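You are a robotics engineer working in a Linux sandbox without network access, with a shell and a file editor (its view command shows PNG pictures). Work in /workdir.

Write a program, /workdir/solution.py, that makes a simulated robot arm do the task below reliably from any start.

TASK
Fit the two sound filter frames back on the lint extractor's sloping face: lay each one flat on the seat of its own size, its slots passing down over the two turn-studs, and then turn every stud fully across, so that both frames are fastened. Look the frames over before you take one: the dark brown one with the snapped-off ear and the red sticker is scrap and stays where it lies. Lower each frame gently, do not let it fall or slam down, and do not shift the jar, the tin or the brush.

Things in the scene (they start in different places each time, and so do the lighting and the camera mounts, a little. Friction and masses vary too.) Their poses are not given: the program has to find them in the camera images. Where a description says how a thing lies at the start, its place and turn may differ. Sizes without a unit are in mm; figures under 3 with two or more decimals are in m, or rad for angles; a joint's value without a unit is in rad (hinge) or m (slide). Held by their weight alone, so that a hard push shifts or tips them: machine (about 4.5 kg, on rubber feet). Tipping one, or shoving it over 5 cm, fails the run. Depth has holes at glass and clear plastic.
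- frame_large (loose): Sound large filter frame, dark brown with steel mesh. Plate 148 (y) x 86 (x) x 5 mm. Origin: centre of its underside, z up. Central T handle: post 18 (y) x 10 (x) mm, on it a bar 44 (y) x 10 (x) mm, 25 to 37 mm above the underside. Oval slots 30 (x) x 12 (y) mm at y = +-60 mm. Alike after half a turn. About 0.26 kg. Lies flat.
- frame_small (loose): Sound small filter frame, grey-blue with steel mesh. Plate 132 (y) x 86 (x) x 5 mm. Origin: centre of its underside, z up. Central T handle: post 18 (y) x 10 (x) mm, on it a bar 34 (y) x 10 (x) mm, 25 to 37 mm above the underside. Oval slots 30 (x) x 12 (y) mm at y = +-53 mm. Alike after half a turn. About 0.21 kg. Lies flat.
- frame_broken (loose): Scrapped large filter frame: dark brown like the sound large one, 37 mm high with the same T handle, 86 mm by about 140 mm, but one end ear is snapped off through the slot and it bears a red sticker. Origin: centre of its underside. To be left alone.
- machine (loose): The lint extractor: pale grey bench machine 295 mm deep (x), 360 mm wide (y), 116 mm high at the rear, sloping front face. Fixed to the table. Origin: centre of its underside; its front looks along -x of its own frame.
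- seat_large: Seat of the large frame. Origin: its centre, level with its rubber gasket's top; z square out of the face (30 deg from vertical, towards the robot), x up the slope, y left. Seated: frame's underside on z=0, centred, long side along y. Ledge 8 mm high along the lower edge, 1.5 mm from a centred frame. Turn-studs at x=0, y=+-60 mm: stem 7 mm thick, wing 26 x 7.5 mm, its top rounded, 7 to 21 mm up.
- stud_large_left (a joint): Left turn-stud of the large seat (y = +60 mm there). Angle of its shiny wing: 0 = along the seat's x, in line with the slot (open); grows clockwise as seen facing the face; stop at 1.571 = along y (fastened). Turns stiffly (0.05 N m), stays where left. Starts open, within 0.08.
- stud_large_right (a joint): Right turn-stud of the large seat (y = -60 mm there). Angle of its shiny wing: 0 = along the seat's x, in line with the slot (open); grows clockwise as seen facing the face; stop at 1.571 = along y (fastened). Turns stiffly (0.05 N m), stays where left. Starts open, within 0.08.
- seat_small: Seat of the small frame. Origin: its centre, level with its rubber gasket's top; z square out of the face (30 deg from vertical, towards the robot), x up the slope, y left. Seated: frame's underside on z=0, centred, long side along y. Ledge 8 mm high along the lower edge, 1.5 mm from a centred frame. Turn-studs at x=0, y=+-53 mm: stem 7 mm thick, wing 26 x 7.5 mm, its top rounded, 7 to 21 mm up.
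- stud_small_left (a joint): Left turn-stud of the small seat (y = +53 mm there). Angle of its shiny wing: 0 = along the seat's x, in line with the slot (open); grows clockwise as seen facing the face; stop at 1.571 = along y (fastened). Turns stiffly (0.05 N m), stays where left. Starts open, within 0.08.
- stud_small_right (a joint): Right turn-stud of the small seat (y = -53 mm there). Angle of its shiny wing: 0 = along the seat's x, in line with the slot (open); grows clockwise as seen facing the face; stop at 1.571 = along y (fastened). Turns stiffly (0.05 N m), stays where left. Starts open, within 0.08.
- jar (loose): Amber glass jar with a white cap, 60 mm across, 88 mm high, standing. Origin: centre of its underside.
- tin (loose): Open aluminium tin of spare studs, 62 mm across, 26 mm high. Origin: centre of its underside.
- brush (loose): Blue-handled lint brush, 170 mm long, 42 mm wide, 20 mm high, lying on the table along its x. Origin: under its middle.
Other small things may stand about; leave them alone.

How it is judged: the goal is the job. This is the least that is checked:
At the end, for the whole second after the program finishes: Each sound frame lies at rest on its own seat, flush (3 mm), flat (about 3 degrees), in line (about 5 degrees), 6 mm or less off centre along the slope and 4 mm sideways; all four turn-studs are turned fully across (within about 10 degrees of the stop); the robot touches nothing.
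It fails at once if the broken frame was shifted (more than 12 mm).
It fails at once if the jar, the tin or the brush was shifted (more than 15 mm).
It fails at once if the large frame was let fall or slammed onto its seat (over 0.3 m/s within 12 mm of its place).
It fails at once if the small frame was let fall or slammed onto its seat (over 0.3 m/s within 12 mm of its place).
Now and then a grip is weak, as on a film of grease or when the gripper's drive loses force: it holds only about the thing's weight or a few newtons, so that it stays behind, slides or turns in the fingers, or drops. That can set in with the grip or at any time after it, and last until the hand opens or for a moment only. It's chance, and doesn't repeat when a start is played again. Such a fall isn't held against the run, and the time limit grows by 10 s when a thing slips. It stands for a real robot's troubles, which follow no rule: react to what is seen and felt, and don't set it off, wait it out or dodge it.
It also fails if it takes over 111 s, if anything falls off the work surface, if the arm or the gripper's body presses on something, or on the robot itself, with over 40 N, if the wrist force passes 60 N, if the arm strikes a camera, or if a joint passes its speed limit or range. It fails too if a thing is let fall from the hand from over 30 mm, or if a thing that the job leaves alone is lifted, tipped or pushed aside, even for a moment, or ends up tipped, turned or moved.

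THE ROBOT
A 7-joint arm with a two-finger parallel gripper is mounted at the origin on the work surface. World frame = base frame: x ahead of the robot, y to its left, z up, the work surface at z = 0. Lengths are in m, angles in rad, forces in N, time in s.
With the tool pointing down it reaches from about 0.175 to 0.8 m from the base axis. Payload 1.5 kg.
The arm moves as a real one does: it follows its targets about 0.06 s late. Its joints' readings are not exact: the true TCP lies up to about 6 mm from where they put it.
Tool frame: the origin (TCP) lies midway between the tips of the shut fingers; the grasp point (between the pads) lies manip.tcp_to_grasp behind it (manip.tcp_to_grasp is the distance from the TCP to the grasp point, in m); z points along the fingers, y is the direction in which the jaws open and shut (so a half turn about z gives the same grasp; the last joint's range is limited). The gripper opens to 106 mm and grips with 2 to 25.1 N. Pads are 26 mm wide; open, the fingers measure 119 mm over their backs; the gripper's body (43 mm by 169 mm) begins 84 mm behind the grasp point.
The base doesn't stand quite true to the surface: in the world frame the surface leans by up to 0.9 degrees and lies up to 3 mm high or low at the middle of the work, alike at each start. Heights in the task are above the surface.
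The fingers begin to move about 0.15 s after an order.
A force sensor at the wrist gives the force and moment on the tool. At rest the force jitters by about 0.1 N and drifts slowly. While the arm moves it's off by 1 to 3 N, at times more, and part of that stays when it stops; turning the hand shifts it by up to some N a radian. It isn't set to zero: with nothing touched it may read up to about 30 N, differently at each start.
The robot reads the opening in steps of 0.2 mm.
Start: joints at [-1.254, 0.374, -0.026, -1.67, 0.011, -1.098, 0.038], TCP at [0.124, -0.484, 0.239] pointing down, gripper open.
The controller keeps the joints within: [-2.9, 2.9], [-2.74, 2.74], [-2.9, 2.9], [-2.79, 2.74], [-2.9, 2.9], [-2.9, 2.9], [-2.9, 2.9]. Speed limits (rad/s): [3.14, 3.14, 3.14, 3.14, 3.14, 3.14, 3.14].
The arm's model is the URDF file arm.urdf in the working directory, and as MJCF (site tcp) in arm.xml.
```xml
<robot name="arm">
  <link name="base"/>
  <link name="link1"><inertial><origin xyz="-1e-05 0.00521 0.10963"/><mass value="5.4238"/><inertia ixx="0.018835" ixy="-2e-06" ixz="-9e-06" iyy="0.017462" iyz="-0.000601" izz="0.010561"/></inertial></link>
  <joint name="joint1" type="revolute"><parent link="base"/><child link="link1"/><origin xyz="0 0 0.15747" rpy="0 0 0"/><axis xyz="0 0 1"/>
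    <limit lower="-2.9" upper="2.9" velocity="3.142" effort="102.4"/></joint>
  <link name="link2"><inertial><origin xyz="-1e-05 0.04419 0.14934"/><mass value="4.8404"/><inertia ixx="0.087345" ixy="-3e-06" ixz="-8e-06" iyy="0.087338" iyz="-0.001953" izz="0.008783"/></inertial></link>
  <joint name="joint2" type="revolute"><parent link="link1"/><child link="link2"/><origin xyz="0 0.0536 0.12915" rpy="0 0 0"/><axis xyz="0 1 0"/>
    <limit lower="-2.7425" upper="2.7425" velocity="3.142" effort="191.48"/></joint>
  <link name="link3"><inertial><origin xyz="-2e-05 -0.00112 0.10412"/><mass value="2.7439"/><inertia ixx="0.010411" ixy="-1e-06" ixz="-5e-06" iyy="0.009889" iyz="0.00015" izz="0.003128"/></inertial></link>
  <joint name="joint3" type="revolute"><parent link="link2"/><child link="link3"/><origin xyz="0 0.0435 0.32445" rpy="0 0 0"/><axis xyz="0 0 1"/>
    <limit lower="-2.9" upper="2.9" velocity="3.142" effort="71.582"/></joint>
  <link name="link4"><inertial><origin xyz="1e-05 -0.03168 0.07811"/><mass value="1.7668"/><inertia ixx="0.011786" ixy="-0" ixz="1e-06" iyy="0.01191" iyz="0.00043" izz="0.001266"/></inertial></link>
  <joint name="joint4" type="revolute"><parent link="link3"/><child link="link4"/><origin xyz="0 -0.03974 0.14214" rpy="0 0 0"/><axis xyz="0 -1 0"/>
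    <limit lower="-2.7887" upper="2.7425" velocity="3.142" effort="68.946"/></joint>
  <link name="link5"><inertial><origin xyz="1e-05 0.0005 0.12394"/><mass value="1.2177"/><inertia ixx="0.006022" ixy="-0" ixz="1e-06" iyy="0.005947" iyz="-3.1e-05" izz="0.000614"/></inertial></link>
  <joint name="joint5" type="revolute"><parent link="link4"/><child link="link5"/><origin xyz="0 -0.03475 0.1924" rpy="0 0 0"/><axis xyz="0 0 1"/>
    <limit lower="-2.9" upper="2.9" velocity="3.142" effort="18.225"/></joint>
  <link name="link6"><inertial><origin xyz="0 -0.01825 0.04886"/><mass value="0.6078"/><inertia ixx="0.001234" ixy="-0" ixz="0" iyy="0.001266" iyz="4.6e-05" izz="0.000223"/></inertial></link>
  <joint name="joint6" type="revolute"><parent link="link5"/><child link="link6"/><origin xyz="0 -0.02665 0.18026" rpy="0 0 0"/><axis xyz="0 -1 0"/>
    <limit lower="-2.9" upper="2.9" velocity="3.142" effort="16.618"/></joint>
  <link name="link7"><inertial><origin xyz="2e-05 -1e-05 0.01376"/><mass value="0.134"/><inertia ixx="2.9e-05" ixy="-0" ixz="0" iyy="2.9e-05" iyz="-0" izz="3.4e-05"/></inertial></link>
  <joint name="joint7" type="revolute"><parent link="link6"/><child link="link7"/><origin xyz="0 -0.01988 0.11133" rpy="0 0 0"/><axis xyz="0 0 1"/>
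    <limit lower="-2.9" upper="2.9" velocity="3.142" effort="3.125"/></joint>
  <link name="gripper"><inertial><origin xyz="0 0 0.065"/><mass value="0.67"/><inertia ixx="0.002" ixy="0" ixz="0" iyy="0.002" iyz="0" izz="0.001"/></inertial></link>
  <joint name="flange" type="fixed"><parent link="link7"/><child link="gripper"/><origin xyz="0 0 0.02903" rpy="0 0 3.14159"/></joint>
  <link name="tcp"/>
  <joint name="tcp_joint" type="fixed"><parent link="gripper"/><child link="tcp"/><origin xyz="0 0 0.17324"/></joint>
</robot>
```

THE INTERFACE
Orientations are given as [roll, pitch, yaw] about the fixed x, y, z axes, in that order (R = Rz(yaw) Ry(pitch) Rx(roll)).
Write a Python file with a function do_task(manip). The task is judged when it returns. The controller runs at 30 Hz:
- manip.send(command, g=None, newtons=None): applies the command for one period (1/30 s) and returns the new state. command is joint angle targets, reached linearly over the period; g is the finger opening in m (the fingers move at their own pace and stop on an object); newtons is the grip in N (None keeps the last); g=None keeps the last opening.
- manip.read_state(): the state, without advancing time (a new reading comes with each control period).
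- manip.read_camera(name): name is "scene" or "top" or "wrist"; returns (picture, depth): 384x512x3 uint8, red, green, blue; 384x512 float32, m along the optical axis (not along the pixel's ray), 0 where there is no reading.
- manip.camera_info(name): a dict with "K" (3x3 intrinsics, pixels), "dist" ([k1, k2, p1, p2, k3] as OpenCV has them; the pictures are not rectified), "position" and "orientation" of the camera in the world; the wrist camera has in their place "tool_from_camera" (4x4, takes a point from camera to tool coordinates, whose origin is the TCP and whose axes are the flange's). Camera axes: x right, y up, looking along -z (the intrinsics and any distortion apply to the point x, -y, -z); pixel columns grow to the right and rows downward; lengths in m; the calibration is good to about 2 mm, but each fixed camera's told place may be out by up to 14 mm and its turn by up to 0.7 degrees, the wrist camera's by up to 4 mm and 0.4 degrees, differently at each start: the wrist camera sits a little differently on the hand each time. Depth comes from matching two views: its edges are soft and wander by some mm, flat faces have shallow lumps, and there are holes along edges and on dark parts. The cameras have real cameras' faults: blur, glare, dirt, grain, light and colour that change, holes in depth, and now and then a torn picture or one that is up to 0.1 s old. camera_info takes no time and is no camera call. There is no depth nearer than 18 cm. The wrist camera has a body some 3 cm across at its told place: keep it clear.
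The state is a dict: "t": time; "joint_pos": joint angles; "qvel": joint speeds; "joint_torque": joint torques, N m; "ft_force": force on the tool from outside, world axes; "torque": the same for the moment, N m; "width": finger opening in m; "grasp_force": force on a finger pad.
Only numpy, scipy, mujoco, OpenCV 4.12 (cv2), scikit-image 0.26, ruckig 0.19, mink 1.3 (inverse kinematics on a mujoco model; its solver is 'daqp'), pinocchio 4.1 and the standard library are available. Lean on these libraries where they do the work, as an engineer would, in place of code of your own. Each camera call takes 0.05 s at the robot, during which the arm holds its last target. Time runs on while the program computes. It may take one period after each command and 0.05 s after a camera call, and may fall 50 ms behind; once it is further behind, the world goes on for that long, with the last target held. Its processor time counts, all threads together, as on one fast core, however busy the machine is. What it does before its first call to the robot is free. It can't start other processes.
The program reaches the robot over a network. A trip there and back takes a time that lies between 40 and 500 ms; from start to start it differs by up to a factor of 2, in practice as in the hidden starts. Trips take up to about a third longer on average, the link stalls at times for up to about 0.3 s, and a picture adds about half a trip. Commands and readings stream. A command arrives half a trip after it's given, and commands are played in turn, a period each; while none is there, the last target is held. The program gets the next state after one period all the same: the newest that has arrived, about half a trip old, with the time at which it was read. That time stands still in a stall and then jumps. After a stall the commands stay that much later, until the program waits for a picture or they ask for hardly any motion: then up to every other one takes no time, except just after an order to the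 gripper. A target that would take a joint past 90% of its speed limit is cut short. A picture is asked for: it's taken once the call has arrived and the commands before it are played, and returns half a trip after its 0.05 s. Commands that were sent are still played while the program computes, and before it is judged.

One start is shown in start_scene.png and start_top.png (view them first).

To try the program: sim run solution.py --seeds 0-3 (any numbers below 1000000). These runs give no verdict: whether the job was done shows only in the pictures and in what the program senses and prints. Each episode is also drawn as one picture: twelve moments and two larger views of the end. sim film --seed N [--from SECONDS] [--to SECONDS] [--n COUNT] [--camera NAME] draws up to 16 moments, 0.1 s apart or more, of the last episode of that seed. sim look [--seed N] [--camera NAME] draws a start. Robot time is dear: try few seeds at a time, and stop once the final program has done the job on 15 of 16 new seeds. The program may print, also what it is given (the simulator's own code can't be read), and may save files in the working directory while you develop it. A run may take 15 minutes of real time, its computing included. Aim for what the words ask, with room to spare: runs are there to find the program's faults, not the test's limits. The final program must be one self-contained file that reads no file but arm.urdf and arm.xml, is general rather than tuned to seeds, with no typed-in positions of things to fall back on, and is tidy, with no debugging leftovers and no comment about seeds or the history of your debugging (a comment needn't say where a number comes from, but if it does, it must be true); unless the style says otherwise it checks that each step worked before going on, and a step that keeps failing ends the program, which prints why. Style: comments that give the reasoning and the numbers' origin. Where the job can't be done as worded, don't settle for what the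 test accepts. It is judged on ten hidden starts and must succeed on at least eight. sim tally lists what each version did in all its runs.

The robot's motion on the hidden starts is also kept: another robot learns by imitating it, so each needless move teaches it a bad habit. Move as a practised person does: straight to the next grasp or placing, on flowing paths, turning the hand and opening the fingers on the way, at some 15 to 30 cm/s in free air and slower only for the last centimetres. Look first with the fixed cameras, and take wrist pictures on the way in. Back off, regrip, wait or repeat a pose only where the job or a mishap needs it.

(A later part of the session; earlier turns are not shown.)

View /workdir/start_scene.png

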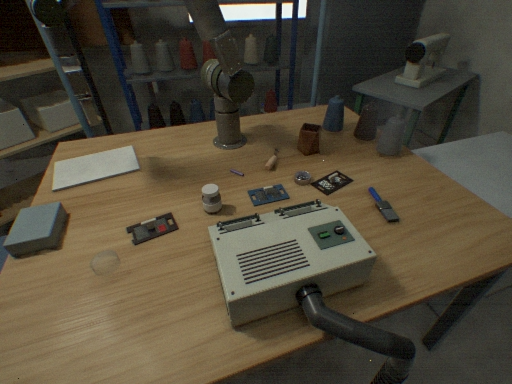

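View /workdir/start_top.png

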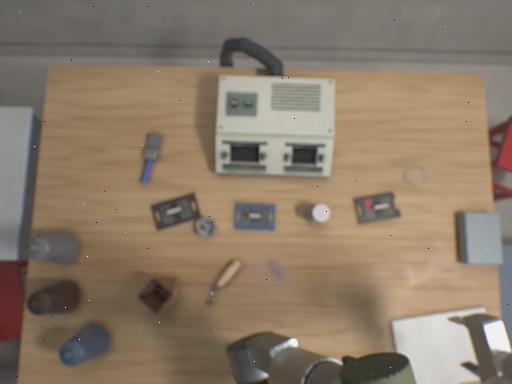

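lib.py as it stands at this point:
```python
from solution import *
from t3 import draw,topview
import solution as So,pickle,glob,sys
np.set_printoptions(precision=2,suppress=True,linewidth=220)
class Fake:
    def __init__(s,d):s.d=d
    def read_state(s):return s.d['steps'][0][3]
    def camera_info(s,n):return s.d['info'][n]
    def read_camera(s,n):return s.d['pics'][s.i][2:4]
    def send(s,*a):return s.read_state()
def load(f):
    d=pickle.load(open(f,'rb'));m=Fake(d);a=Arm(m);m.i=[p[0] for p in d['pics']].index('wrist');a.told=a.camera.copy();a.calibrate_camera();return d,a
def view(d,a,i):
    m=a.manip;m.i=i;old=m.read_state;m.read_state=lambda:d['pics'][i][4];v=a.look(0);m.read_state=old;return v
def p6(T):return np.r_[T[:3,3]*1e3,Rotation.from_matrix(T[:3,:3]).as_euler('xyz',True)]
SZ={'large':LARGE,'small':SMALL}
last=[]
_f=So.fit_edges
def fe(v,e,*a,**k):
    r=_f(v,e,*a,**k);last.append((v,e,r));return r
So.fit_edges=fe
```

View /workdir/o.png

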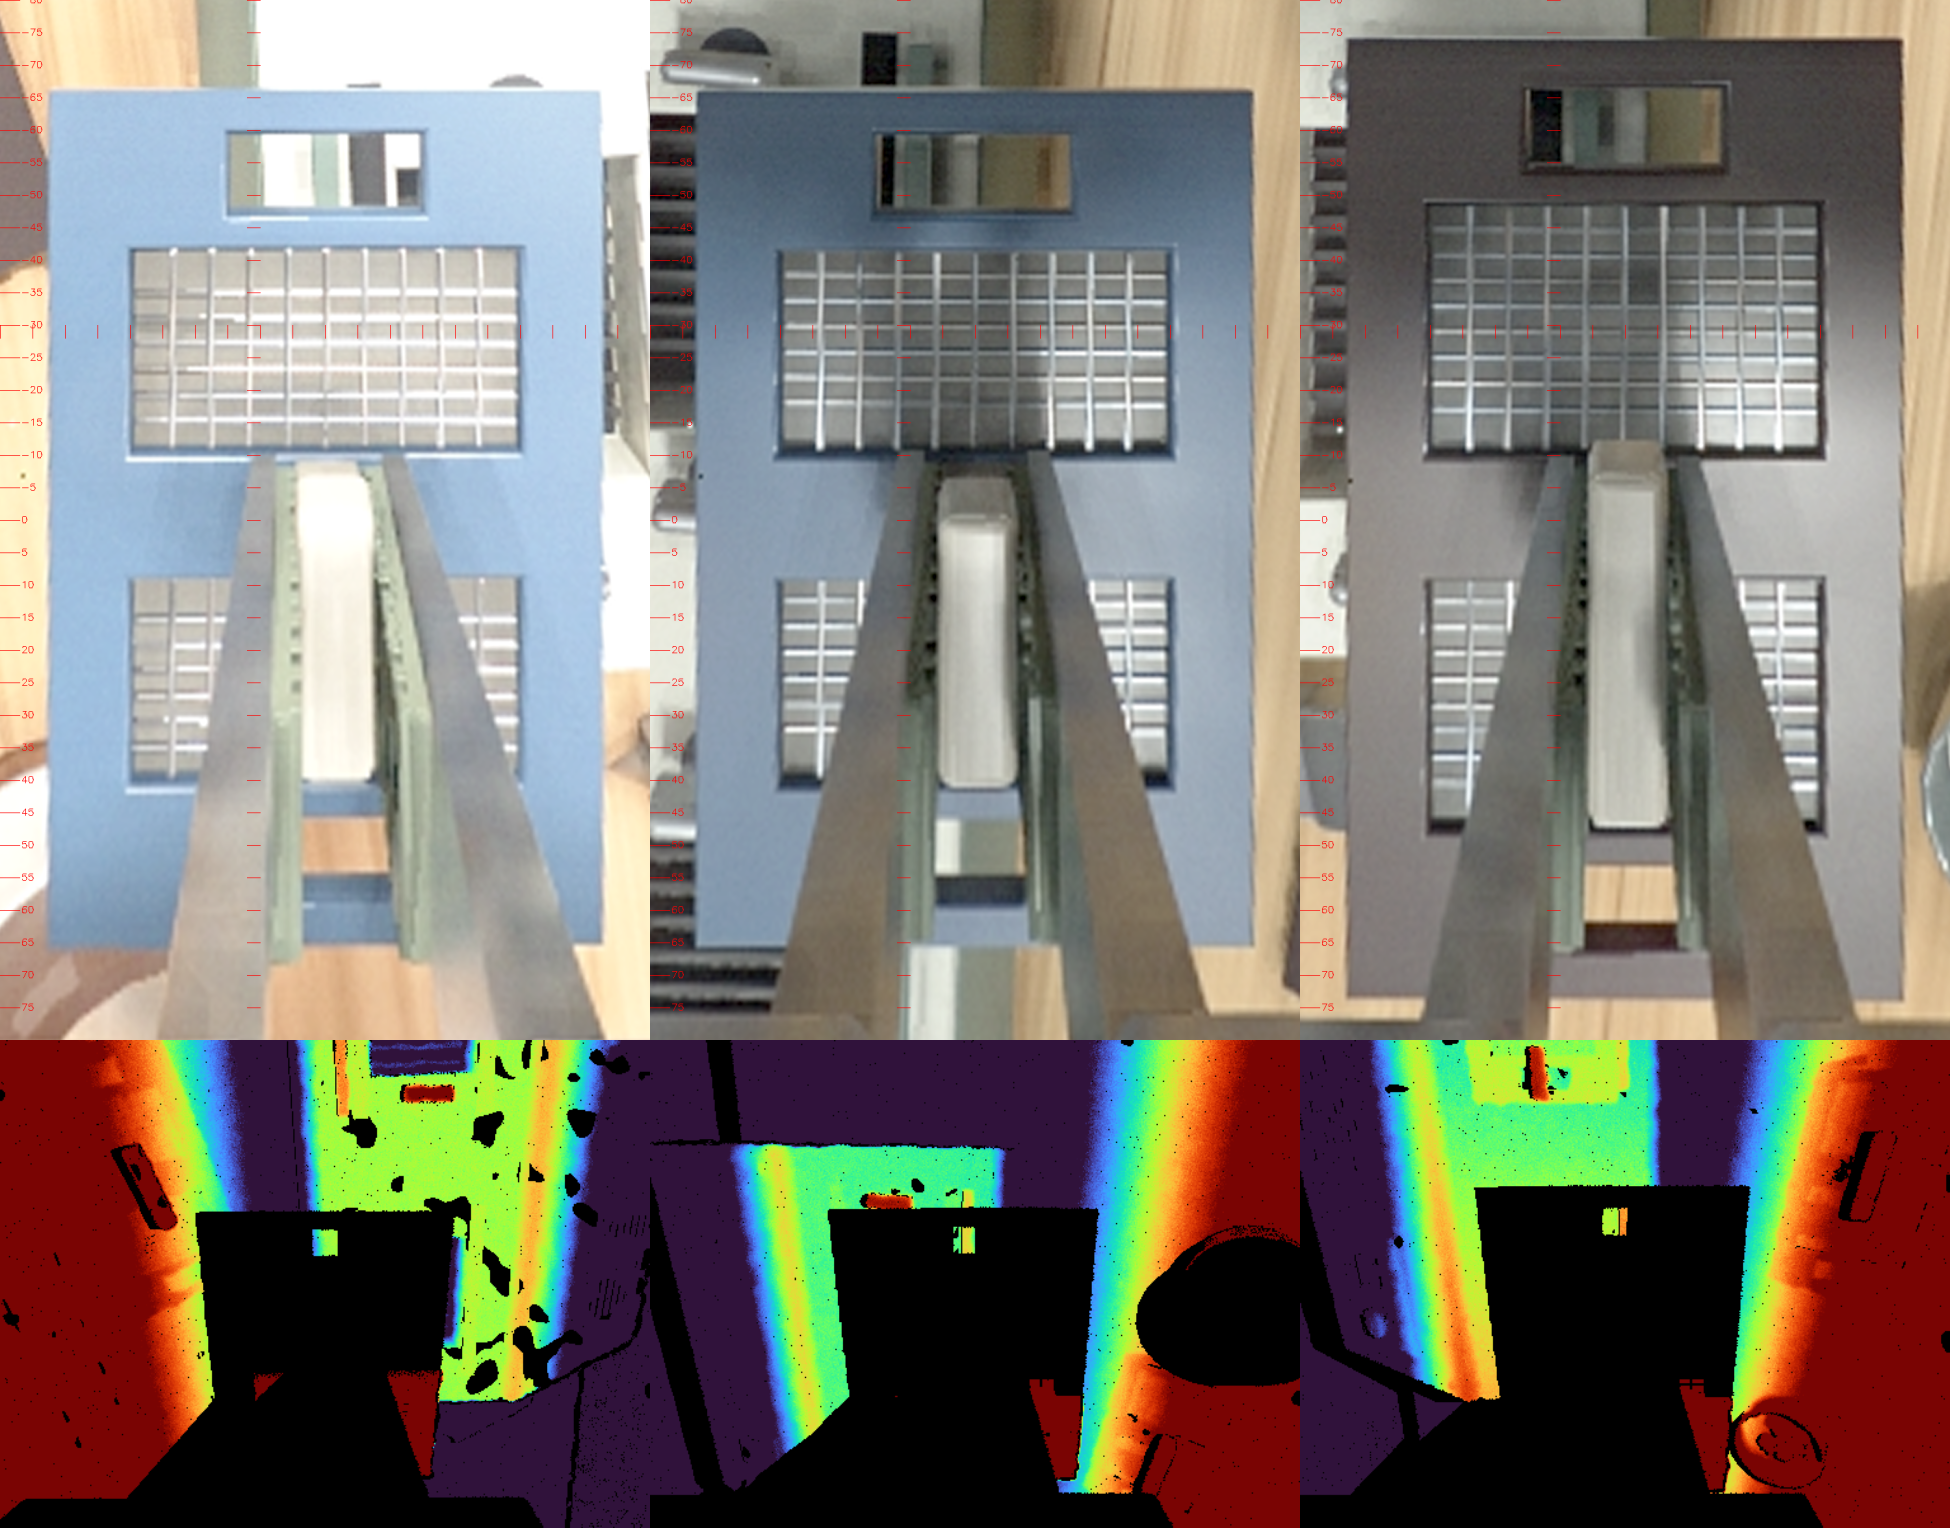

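```bash
cd /workdir; cat > trace.py <<'E'
from lib import *
d,a=load('data/r_%s.pkl'%sys.argv[1]);kinds=sys.argv[2].split(',');stride=int(sys.argv[3]);which=eval(sys.argv[4]) if len(sys.argv)>4 else range(99)
for k,(n,i0,i1,p0,p1,args,r,seats) in enumerate([x for x in d['notes'] if x[0] in kinds]):
    if k not in which:continue
    print(n,r if n!='pick' else '');f0=d['steps'][i0][3]['ft_force'];t0=d['steps'][i0][3]['torque']
    S=seats[args[0]] if n=='lower' else args[0];H=args[1] if n=='lower' else np.eye(4)
    for q,g,_,st in d['steps'][i0:i1+(12 if n!='pick' else 70):stride]:
        c=inv(S)@a.tool_at(q)@H;m=inv(S)@a.tool_at(st['joint_pos'])@H
        print('%.2f'%st['t'],c[:3,3]*1e3,m[:3,3]*1e3,'%4.0f'%p6(m)[5],'F',(S[:3,:3].T@(st['ft_force']-f0)).round(1),S[:3,:3].T@(st['torque']-t0),g,'%.1f %.1f'%(st['width']*1e3,st['grasp_force']))
E
python trace.py 34312 lower 2; python trace.py 34312 turn_stud 3 [1]; python trace.py 31582 pick 4 [0]
```

```text
lower True
12.64 [-53.47   6.52  89.  ] [-53.39   6.71  89.14]   -3 F [0. 0. 0.] [0. 0. 0.] None 9.9 20.0
12.71 [-52.69   6.43  88.43] [-53.38   6.73  89.1 ]   -3 F [ 0.1 -0.1 -0.1] [0.01 0.01 0.  ] None 9.9 20.0
12.78 [-49.78   6.08  86.32] [-53.35   6.74  89.08]   -3 F [-0.  -0.  -0.1] [ 0.03  0.   -0.01] None 9.9 20.0
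12.84 [-43.76   5.35  81.96] [-53.42   6.76  89.04]   -3 F [ 0.1 -0.1 -0. ] [-0. -0. -0.] None 9.9 20.0
12.91 [-35.13   4.3   75.7 ] [-53.56   6.98  88.85]   -3 F [-0.  -0.1 -0. ] [ 0.02  0.01 -0.01] None 9.9 20.0
12.97 [-25.26   3.1   68.54] [-53.47   6.76  87.58]   -2 F [-0.4 -0.4  0.5] [ 0.02  0.1  -0.01] None 9.9 20.0
13.04 [-15.58   1.93  61.48] [-48.89   6.13  84.17]   -2 F [-0.3 -0.7  0.6] [0.   0.11 0.  ] None 9.9 20.0
13.10 [-7.52  0.95 54.67] [-41.02   5.55  79.25]   -2 F [-0.2  1.  -0.3] [0.02 0.02 0.01] None 9.9 20.0
13.18 [-2.35  0.32 47.45] [-29.94   4.24  71.27]   -1 F [0.4 0.  0.7] [ 0.02 -0.01  0.  ] None 9.9 20.0
13.24 [-0.15  0.05 40.22] [-20.08   2.7   63.73]   -1 F [-0.4  0.1 -0.8] [-0.01 -0.01 -0.  ] None 9.9 20.0
13.31 [ 0.3   0.   33.87] [-10.79   1.41  56.67]   -1 F [ 0.5 -0.5 -0.8] [-0.03 -0.05 -0.01] None 9.9 20.0
13.38 [ 0.3  -0.   29.21] [-3.57  0.42 49.72]   -0 F [ 0.6  0.5 -0.3] [-0.01 -0.11  0.  ] None 9.9 20.0
13.44 [ 0.3  -0.   27.22] [-0.56 -0.12 42.35]   -0 F [0.6 0.5 0.8] [-0.01 -0.1  -0.  ] None 9.9 20.0
13.51 [ 0.3  -0.   26.15] [-1.12 -0.22 35.3 ]   -0 F [-0.3  0.5 -0.4] [-0.01 -0.04 -0.  ] None 9.9 20.0
13.57 [ 0.3  -0.   24.82] [-1.98 -0.07 29.69]   -0 F [-0.3 -0.4 -1. ] [-0.01 -0.01 -0.01] None 9.9 20.0
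13.64 [ 0.3  -0.   23.49] [-2.03  0.07 26.53]    0 F [-0.5 -0.5 -1. ] [-0.01 -0.    0.  ] None 9.9 20.0
13.71 [ 0.3  -0.   22.15] [-1.17  0.13 25.98]    0 F [-0.4 -0.5 -0.1] [-0.    0.    0.01] None 9.9 20.0
13.78 [ 0.3  -0.   20.82] [ 0.24  0.2  25.48]    0 F [ 0.5 -0.5  0.3] [ 0.   -0.05 -0.01] None 9.9 20.0
13.84 [ 0.3  -0.   19.49] [ 0.53  0.26 24.26]    0 F [-0.  -0.5  0.1] [-0.   -0.03 -0.01] None 9.9 20.0
13.91 [ 0.3  -0.   18.15] [ 0.24  0.26 22.86]    0 F [-0.2 -0.3  0.2] [ 0.01  0.   -0.  ] None 9.9 20.0
13.97 [ 0.3  -0.   16.82] [ 0.27  0.2  21.45]    0 F [-0.2 -0.2  1.2] [ 0.01 -0.01  0.01] None 9.9 20.0
14.04 [ 0.3  -0.   15.49] [ 0.34  0.16 20.06]    0 F [-0.1  0.2  0.1] [ 0.01 -0.02 -0.01] None 9.9 20.0
14.10 [ 0.3  -0.   14.15] [ 0.34  0.1  18.85]    0 F [0.  0.1 0.6] [ 0.01 -0.    0.  ] None 9.9 20.0
14.18 [ 0.3  -0.   12.82] [ 0.29  0.07 17.31]    0 F [-0.1  0.1  0.2] [ 0.   -0.01 -0.  ] None 9.9 20.0
14.24 [ 0.3  -0.   11.49] [ 0.29  0.04 15.96]    0 F [-0.1 -0.3 -0. ] [ 0.   -0.02  0.  ] None 9.9 20.0
14.31 [ 0.3  -0.   10.15] [ 0.28  0.03 14.61]    0 F [-0.  -0.   0.3] [ 0.   -0.01 -0.01] None 9.9 20.0
14.38 [ 0.3  -0.    8.82] [ 0.29  0.03 13.26]    0 F [ 0.2 -0.6  0.1] [-0.   -0.03 -0.01] None 9.9 20.0
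14.43 [ 0.3  -0.    7.49] [ 0.29  0.   12.09]    0 F [-0.2 -0.3 -0.5] [-0.01 -0.02 -0.  ] None 9.9 20.0
14.51 [ 0.3  -0.    6.15] [ 0.29  0.02 10.59]    0 F [ 0.4 -0.2  0.4] [-0.   -0.02  0.  ] None 9.9 20.0
14.57 [ 0.3  -0.    4.82] [0.31 0.01 9.27]    0 F [ 0.  -0.5  0.1] [-0.01 -0.01  0.  ] None 9.9 20.0
14.64 [ 0.3  -0.    3.49] [0.3  0.02 7.93]    0 F [-0.1 -0.5 -0.3] [-0.01 -0.02  0.  ] None 9.9 20.0
14.71 [ 0.3  -0.    2.28] [0.28 0.02 6.58]    0 F [-0.  -0.3 -0.1] [-0.   -0.02 -0.01] None 9.9 20.0
14.78 [ 0.3  -0.    1.78] [0.3  0.02 5.26]    0 F [ 0.4 -0.3  0.2] [ 0.01 -0.01  0.  ] None 9.9 20.0
14.84 [ 0.3  -0.    1.33] [0.32 0.01 3.93]    0 F [-0.3 -0.2 -0.3] [ 0.   -0.02  0.  ] None 9.9 20.0
14.91 [ 0.3  -0.    0.89] [ 0.24 -0.08  2.68]    0 F [-0.8 -0.7  3.7] [ 0.21 -0.08  0.02] None 9.9 20.0
14.97 [ 0.3 -0.   0.7] [ 0.15 -0.25  2.32]    0 F [-1.1  0.1  7.2] [ 0.27 -0.06  0.03] None 9.9 20.0
15.04 [ 0.3  -0.    1.46] [ 0.17 -0.26  2.27]    0 F [-1.6  0.5 11.4] [0.37 0.01 0.03] None 9.9 20.0
15.11 [ 0.3  -0.    2.35] [ 0.17 -0.28  2.25]    0 F [-1.8  1.  15.1] [0.44 0.08 0.03] None 9.9 20.0
15.18 [ 0.3  -0.    2.44] [ 0.15 -0.29  2.21]    0 F [-2.   1.1 17.7] [0.47 0.13 0.03] None 9.9 20.0
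15.24 [ 0.3  -0.    2.44] [ 0.16 -0.27  2.22]    0 F [-2.   1.  16.6] [0.45 0.12 0.03] 0.04 9.9 20.0
15.31 [ 0.3  -0.    2.44] [ 0.15 -0.27  2.28]    0 F [-2.   0.2  8.8] [0.3  0.09 0.03] 0.04 9.9 20.0
15.38 [ 0.3  -0.    2.44] [ 0.22 -0.25  2.37]    0 F [-1.6 -0.1  7. ] [0.28 0.09 0.03] 0.04 9.9 20.0
15.44 [ 0.3  -0.    2.44] [ 0.2  -0.26  2.33]    0 F [-1.7  0.   7.5] [0.3  0.06 0.04] 0.04 9.9 20.0
15.51 [ 0.3  -0.    2.44] [ 0.19 -0.25  2.32]   -0 F [-1.3 -0.5  2. ] [-0.02  0.07  0.01] 0.04 10.2 1.0
15.57 [ 0.3  -0.    2.44] [ 2.51 -0.07  2.03]   -0 F [ 2.1 -0.7  1.6] [-0.01 -0.31 -0.  ] 0.04 19.0 0.0
turn_stud True
21.09 [   0.   -106.     10.04] [  -0.01 -107.18   10.34]  -92 F [0. 0. 0.] [0. 0. 0.] 0.022 19.2 0.0
21.19 [   0.   -106.     12.37] [   0.11 -106.8    10.37]  -92 F [-0.   0.6  0.3] [ 0.04 -0.02  0.01] 0.022 21.6 0.0
21.29 [   0.   -106.     21.81] [   0.14 -107.16   10.39]  -92 F [-0.1  0.6  0.2] [ 0.02 -0.02  0.01] 0.022 22.0 0.0
21.39 [   0.   -106.     36.15] [   0.16 -106.97   11.27]  -92 F [-0.2  0.7 -0.2] [ 0.03 -0.02 -0.  ] 0.022 22.0 0.0
21.49 [   0.   -105.87   49.42] [  -1.01 -107.32   18.28]  -92 F [-1.2  0.2 -0.7] [ 0.02 -0.01 -0.01] 0.022 22.0 0.0
21.59 [   0.   -103.96   56.07] [  -0.11 -106.98   32.64]  -92 F [-0.6  1.   0. ] [ 0.03 -0.03  0.01] 0.022 22.0 0.0
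21.69 [  0.   -98.35  57.  ] [   0.82 -107.19   47.71]  -92 F [-0.6  0.5  1.2] [ 0.   -0.02 -0.  ] 0.022 22.0 0.0
21.79 [ -0.   -89.22  57.  ] [   1.74 -106.39   57.1 ]  -91 F [0.1 0.8 1.3] [-0.01 -0.02  0.01] 0.022 22.0 0.0
21.88 [  0.   -78.71  57.  ] [   1.06 -102.09   58.45]  -87 F [ 0.2 -0.1  0.2] [-0.   -0.02 -0.  ] 0.022 22.0 0.0
21.99 [  0.   -68.15  57.  ] [ -1.23 -93.26  58.41]  -80 F [-0.3 -0.3  1.2] [-0.01  0.    0.  ] 0.022 22.0 0.0
22.09 [  0.   -57.59  57.  ] [ -1.21 -82.29  58.23]  -71 F [ 0.1 -0.5  0.7] [-0.02  0.    0.01] 0.022 22.0 0.0
22.19 [  0.   -47.03  57.  ] [ -1.21 -71.43  58.15]  -62 F [-1.3  1.2 -0.7] [-0.03  0.01  0.02] 0.022 22.0 0.0
22.29 [  0.   -36.46  57.  ] [ -1.2  -60.72  58.11]  -53 F [-1.1  0.8  0.4] [-0.06  0.    0.01] 0.022 22.0 0.0
22.39 [  0.  -25.9  57. ] [ -1.22 -50.1   58.07]  -43 F [-2.2  1.7  0.1] [-0.09  0.01  0.01] 0.022 22.0 0.0
22.49 [  0.   -15.45  57.  ] [ -1.04 -39.48  58.02]  -34 F [-2.4 -0.   0.9] [-0.1  -0.    0.02] 0.022 22.0 0.0
22.59 [ 0.   -6.69 56.96] [ -0.84 -28.83  57.98]  -25 F [-2.1  0.1  1.9] [-0.12 -0.02  0.02] 0.022 22.0 0.0
22.69 [ 0.   -1.59 54.63] [ -0.89 -18.24  57.94]  -16 F [-1.1 -0.5  1.7] [-0.13 -0.03  0.01] 0.022 22.0 0.0
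22.79 [ 0.   -0.07 46.56] [-0.91 -8.18 57.84]   -8 F [-1.7  0.1 -0.4] [-0.12 -0.04  0.  ] 0.022 22.0 0.0
22.89 [ 0.   -0.   36.58] [-0.81 -1.49 56.85]   -3 F [-1.3  1.5  0.4] [-0.12 -0.04  0.01] 0.022 22.0 0.0
22.99 [ 0.   -0.   26.58] [-0.34  0.48 50.63]   -0 F [-3.   0.3  1. ] [-0.15 -0.07  0.  ] 0.022 22.0 0.0
23.09 [ 0.   -0.   16.83] [-0.65  0.05 39.82]   -0 F [-2.3 -0.2  0.6] [-0.16 -0.05 -0.01] 0.022 22.0 0.0
23.19 [ 0.   -0.   10.85] [-0.72 -0.22 29.11]   -0 F [-3.  -0.1  0.3] [-0.15 -0.03  0.  ] 0.022 22.0 0.0
23.29 [ 0. -0. 10.] [-0.53 -0.31 18.92]   -0 F [-1.4  0.1  0.6] [-0.15 -0.05 -0.01] 0.022 22.0 0.0
23.39 [ 0. -0. 10.] [-1.07 -0.39 10.91]   -0 F [-1.7  0.  -0.1] [-0.15 -0.04 -0.  ] 0.0 22.0 0.0
23.48 [ 0. -0. 10.] [-0.96 -0.41  9.31]   -0 F [-1.7  0.   0.1] [-0.15 -0.04 -0.02] 0.0 22.0 0.0
23.59 [ 0. -0. 10.] [-0.38 -0.21  9.48]   -0 F [-1.1  0.   0. ] [-0.16 -0.05 -0.01] 0.0 22.0 0.0
23.69 [ 0. -0. 10.] [-0.02 -0.23  9.72]   -0 F [-2.  -0.5  0.7] [-0.16 -0.05 -0.01] 0.0 13.0 0.0
23.79 [ 0. -0. 10.] [-0.08  0.47  9.76]   -0 F [-2.   1.7 -0.9] [ 0.2   0.06 -0.04] 0.0 7.5 9.0
23.89 [ 0. -0. 10.] [-0.11  0.48  9.75]   -0 F [-1.7  0.8 -0.6] [ 0.03 -0.04 -0.03] None 7.5 9.0
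23.99 [ 0. -0. 10.] [-0.1   0.46  9.76]   -0 F [-1.8  0.8 -1.2] [ 0.03 -0.01 -0.03] None 7.5 9.0
24.09 [ 0. -0. 10.] [-0.08  0.49  9.77]   -0 F [-2.   0.9 -1.7] [ 0.04 -0.    0.01] None 7.5 9.0
24.19 [ 0. -0. 10.] [-0.07  0.5   9.76]   -2 F [-1.8  0.8 -1.8] [ 0.02 -0.02  0.06] None 7.5 9.0
24.29 [ 0. -0. 10.] [-0.08  0.55  9.78]   -7 F [-1.2  0.8 -2.4] [ 0.06 -0.    0.06] None 7.5 9.0
24.39 [ 0. -0. 10.] [-0.07  0.6   9.78]  -15 F [-2.5  1.4 -1.6] [0.11 0.01 0.07] None 7.5 9.0
24.49 [ 0. -0. 10.] [-0.04  0.67  9.78]  -24 F [-2.   0.6 -1.9] [0.17 0.02 0.08] None 7.5 9.0
24.59 [ 0. -0. 10.] [-0.03  0.75  9.77]  -33 F [-0.2  2.  -0.9] [0.23 0.02 0.08] None 7.5 9.0
24.69 [ 0. -0. 10.] [0.03 0.81 9.77]  -42 F [-2.   2.5 -1.6] [0.26 0.06 0.09] None 7.5 9.0
24.79 [ 0. -0. 10.] [0.09 0.88 9.77]  -52 F [-1.9  1.  -1.1] [0.33 0.06 0.07] None 7.5 9.0
24.89 [ 0. -0. 10.] [0.14 0.92 9.77]  -61 F [-1.   2.5 -2.2] [0.37 0.06 0.08] None 7.5 9.0
24.99 [ 0. -0. 10.] [0.2  0.93 9.78]  -70 F [-1.3  0.8 -1.9] [0.41 0.01 0.08] None 7.5 9.0
25.09 [ 0. -0. 10.] [0.29 0.99 9.78]  -79 F [-0.5  2.7 -2.7] [ 0.41 -0.01  0.06] None 7.5 9.0
25.19 [ 0. -0. 10.] [0.36 0.98 9.78]  -86 F [-0.2  1.2 -2. ] [ 0.45 -0.02  0.05] None 7.5 9.0
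25.29 [ 0. -0. 10.] [0.4  0.96 9.78]  -90 F [ 0.1  1.8 -2. ] [ 0.42 -0.06  0.08] None 7.5 9.0
25.39 [ 0. -0. 10.] [0.39 0.96 9.79]  -92 F [-0.1  1.9 -1.9] [ 0.38 -0.03  0.22] 0.022 7.7 9.1
25.49 [ 0. -0. 10.] [0.38 0.97 9.79]  -92 F [ 0.3  2.1 -2. ] [ 0.37 -0.05  0.23] 0.022 7.7 9.2
25.59 [ 0. -0. 10.] [0.4  0.96 9.79]  -92 F [ 0.2  2.1 -2. ] [ 0.42 -0.03  0.23] 0.022 7.7 9.2
25.69 [ 0. -0. 10.] [0.37 0.89 9.82]  -92 F [-0.6  1.7 -0.3] [ 0.23 -0.05  0.13] 0.022 8.1 2.8
25.79 [ 0.   -0.   10.04] [ 0.54 -2.23 10.47]  -92 F [-0.1 -0.2  0.4] [-0.04 -0.03 -0.  ] 0.04 19.2 0.0
25.88 [ 0.   -0.   12.37] [ 0.5  -1.14 10.47]  -92 F [-0.3  0.9  0.3] [ 0.06 -0.   -0.  ] 0.04 21.6 0.0
25.99 [ 0.   -0.   21.81] [ 0.53 -1.87 10.51]  -92 F [-0.3  0.1  0.7] [ 0.01 -0.02 -0.01] 0.04 22.0 0.0
26.09 [ 0.   -0.   36.15] [ 0.72 -1.45 11.31]  -92 F [0.2 0.1 0.1] [ 0.02 -0.03  0.  ] 0.04 22.3 0.0
pick 
3.29 [-11.81  33.98 129.17] [-12.    33.82 129.49]  -88 F [0. 0. 0.] [0. 0. 0.] 0.04 40.1 0.0
3.42 [-11.1   31.94 125.13] [-11.88  33.97 129.28]  -88 F [-0.   0.   0.3] [ 0.02 -0.01  0.01] 0.04 40.1 0.0
3.57 [ -8.22  23.65 108.74] [-10.87  32.6  127.45]  -88 F [-0.7  0.3 -0.2] [ 0.04 -0.    0.02] 0.04 40.1 0.0
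3.69 [-4.12 11.85 85.43] [ -8.32  26.14 114.95]  -89 F [-1.2 -0.1 -0.3] [0.03 0.   0.01] 0.04 40.1 0.0
3.83 [-0.97  2.78 67.2 ] [-5.11 14.99 90.76]  -89 F [ 0.1 -0.5 -0.4] [ 0.   -0.01  0.02] 0.04 40.1 0.0
3.97 [-0.02  0.06 54.83] [-2.16  4.39 67.59]  -90 F [-0.7  0.  -2.5] [-0.03 -0.02  0.02] 0.04 40.1 0.0
4.09 [ 0.    0.   41.58] [-0.33 -0.06 56.87]  -90 F [ 0.  -0.3 -0.1] [-0.   -0.01  0.03] 0.04 40.1 0.0
4.22 [ 0.    0.   28.24] [ 1.38 -1.25 45.62]  -90 F [ 0.1 -0.9 -0.3] [ 0.01 -0.02  0.02] 0.04 40.1 0.0
4.36 [ 0.    0.   15.91] [ 0.52 -0.5  31.78]  -90 F [ 0.6 -0.6  1.3] [ 0.03 -0.01  0.03] 0.04 40.1 0.0
4.49 [ 0.   -0.   12.02] [ 0.2  -0.25 18.43]  -90 F [-0.1  0.3  0.6] [ 0.01 -0.01  0.03] 0.04 40.1 0.0
4.62 [ 0. -0. 12.] [-0.43  0.58 11.15]  -90 F [ 0.  -0.2 -0.2] [0.01 0.01 0.02] 0.0 40.1 0.0
4.76 [ 0. -0. 12.] [-0.16 -0.1  11.54]  -90 F [-0.  -0.5  0.2] [ 0.01 -0.01  0.02] 0.0 40.1 0.0
4.89 [ 0. -0. 12.] [ 0.01 -0.23 11.79]  -90 F [ 0.  -0.3  0.4] [ 0.01 -0.    0.03] 0.0 26.2 0.0
5.03 [ 0. -0. 12.] [-0.22 -0.15 11.79]  -90 F [-0.6 -0.4  0.2] [0.01 0.07 0.02] 0.0 9.9 20.0
5.16 [ 0. -0. 13.] [-0.21 -0.11 11.78]  -90 F [-0.3 -0.6 -0.9] [-0.02  0.04  0.01] None 9.9 20.0
5.29 [-0.    0.   24.12] [-0.2   0.06 11.82]  -90 F [-0.4 -0.5 -2.7] [-0.   -0.03  0.03] None 9.9 20.0
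5.42 [-0.    0.   50.95] [-1.84  1.6  17.91]  -90 F [-0.4 -0.6 -4.7] [ 0.01 -0.01  0.03] None 9.9 20.0
5.56 [-0.    0.   87.39] [-1.82  1.48 41.22]  -90 F [ 1.8 -1.  -2.9] [-0.   -0.03  0.02] None 9.9 20.0
5.69 [  0.55   0.83 119.68] [-1.61  0.84 77.41]  -90 F [-0.8 -0.4 -3.9] [ 0.02 -0.01  0.02] None 9.9 20.0
5.83 [  6.67  10.12 137.09] [ -0.9    0.12 113.56]  -90 F [-0.6  0.3 -2.2] [ 0.02 -0.01  0.02] None 9.9 20.0
5.96 [ 21.44  32.51 140.18] [  3.09   4.37 136.09]  -90 F [-1.6 -1.4 -2.9] [-0.11  0.04  0.01] None 9.9 20.0
6.09 [ 41.52  62.96 139.27] [ 16.07  23.56 142.32]  -91 F [-0.1 -0.5 -1.8] [-0.06  0.12  0.  ] None 9.9 20.0
6.22 [ 62.06  94.12 138.32] [ 34.57  53.99 141.17]  -92 F [-0.6  1.5 -1.8] [0.03 0.2  0.01] None 9.9 20.0
6.36 [ 82.51 125.12 137.38] [ 55.1   85.21 140.63]  -93 F [-0.8  0.5 -3.2] [0.02 0.3  0.01] None 9.9 20.0
6.49 [ 99.36 150.68 136.61] [ 75.41 116.15 139.73]  -94 F [-0.4 -1.2 -3.7] [0.04 0.4  0.02] None 9.9 20.0
6.62 [107.85 163.55 136.22] [ 93.53 144.93 138.59]  -94 F [ 0.4  0.3 -3.3] [0.13 0.46 0.04] None 9.9 20.0
6.76 [109.26 165.69 136.15] [103.95 161.73 137.52]  -95 F [-0.1  0.1 -2.3] [0.11 0.54 0.04] None 9.9 20.0
6.89 [109.26 165.69 136.15] [107.29 165.39 137.43]  -95 F [-0.5 -0.2 -3. ] [0.08 0.57 0.01] None 9.9 20.0
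7.03 [109.26 165.69 136.15] [108.64 164.54 137.84]  -95 F [-0.3 -0.4 -2.3] [ 0.03  0.55 -0.01] None 9.9 20.0
7.43 [109.55 165.63 136.12] [109.18 165.51 136.3 ]  -95 F [-0.7 -0.3 -2.4] [0.05 0.59 0.  ] None 9.9 20.0
7.57 [116.95 164.18 135.37] [109.28 165.54 136.23]  -95 F [-1.1 -0.3 -2.4] [ 0.05  0.58 -0.  ] None 9.9 20.0
```

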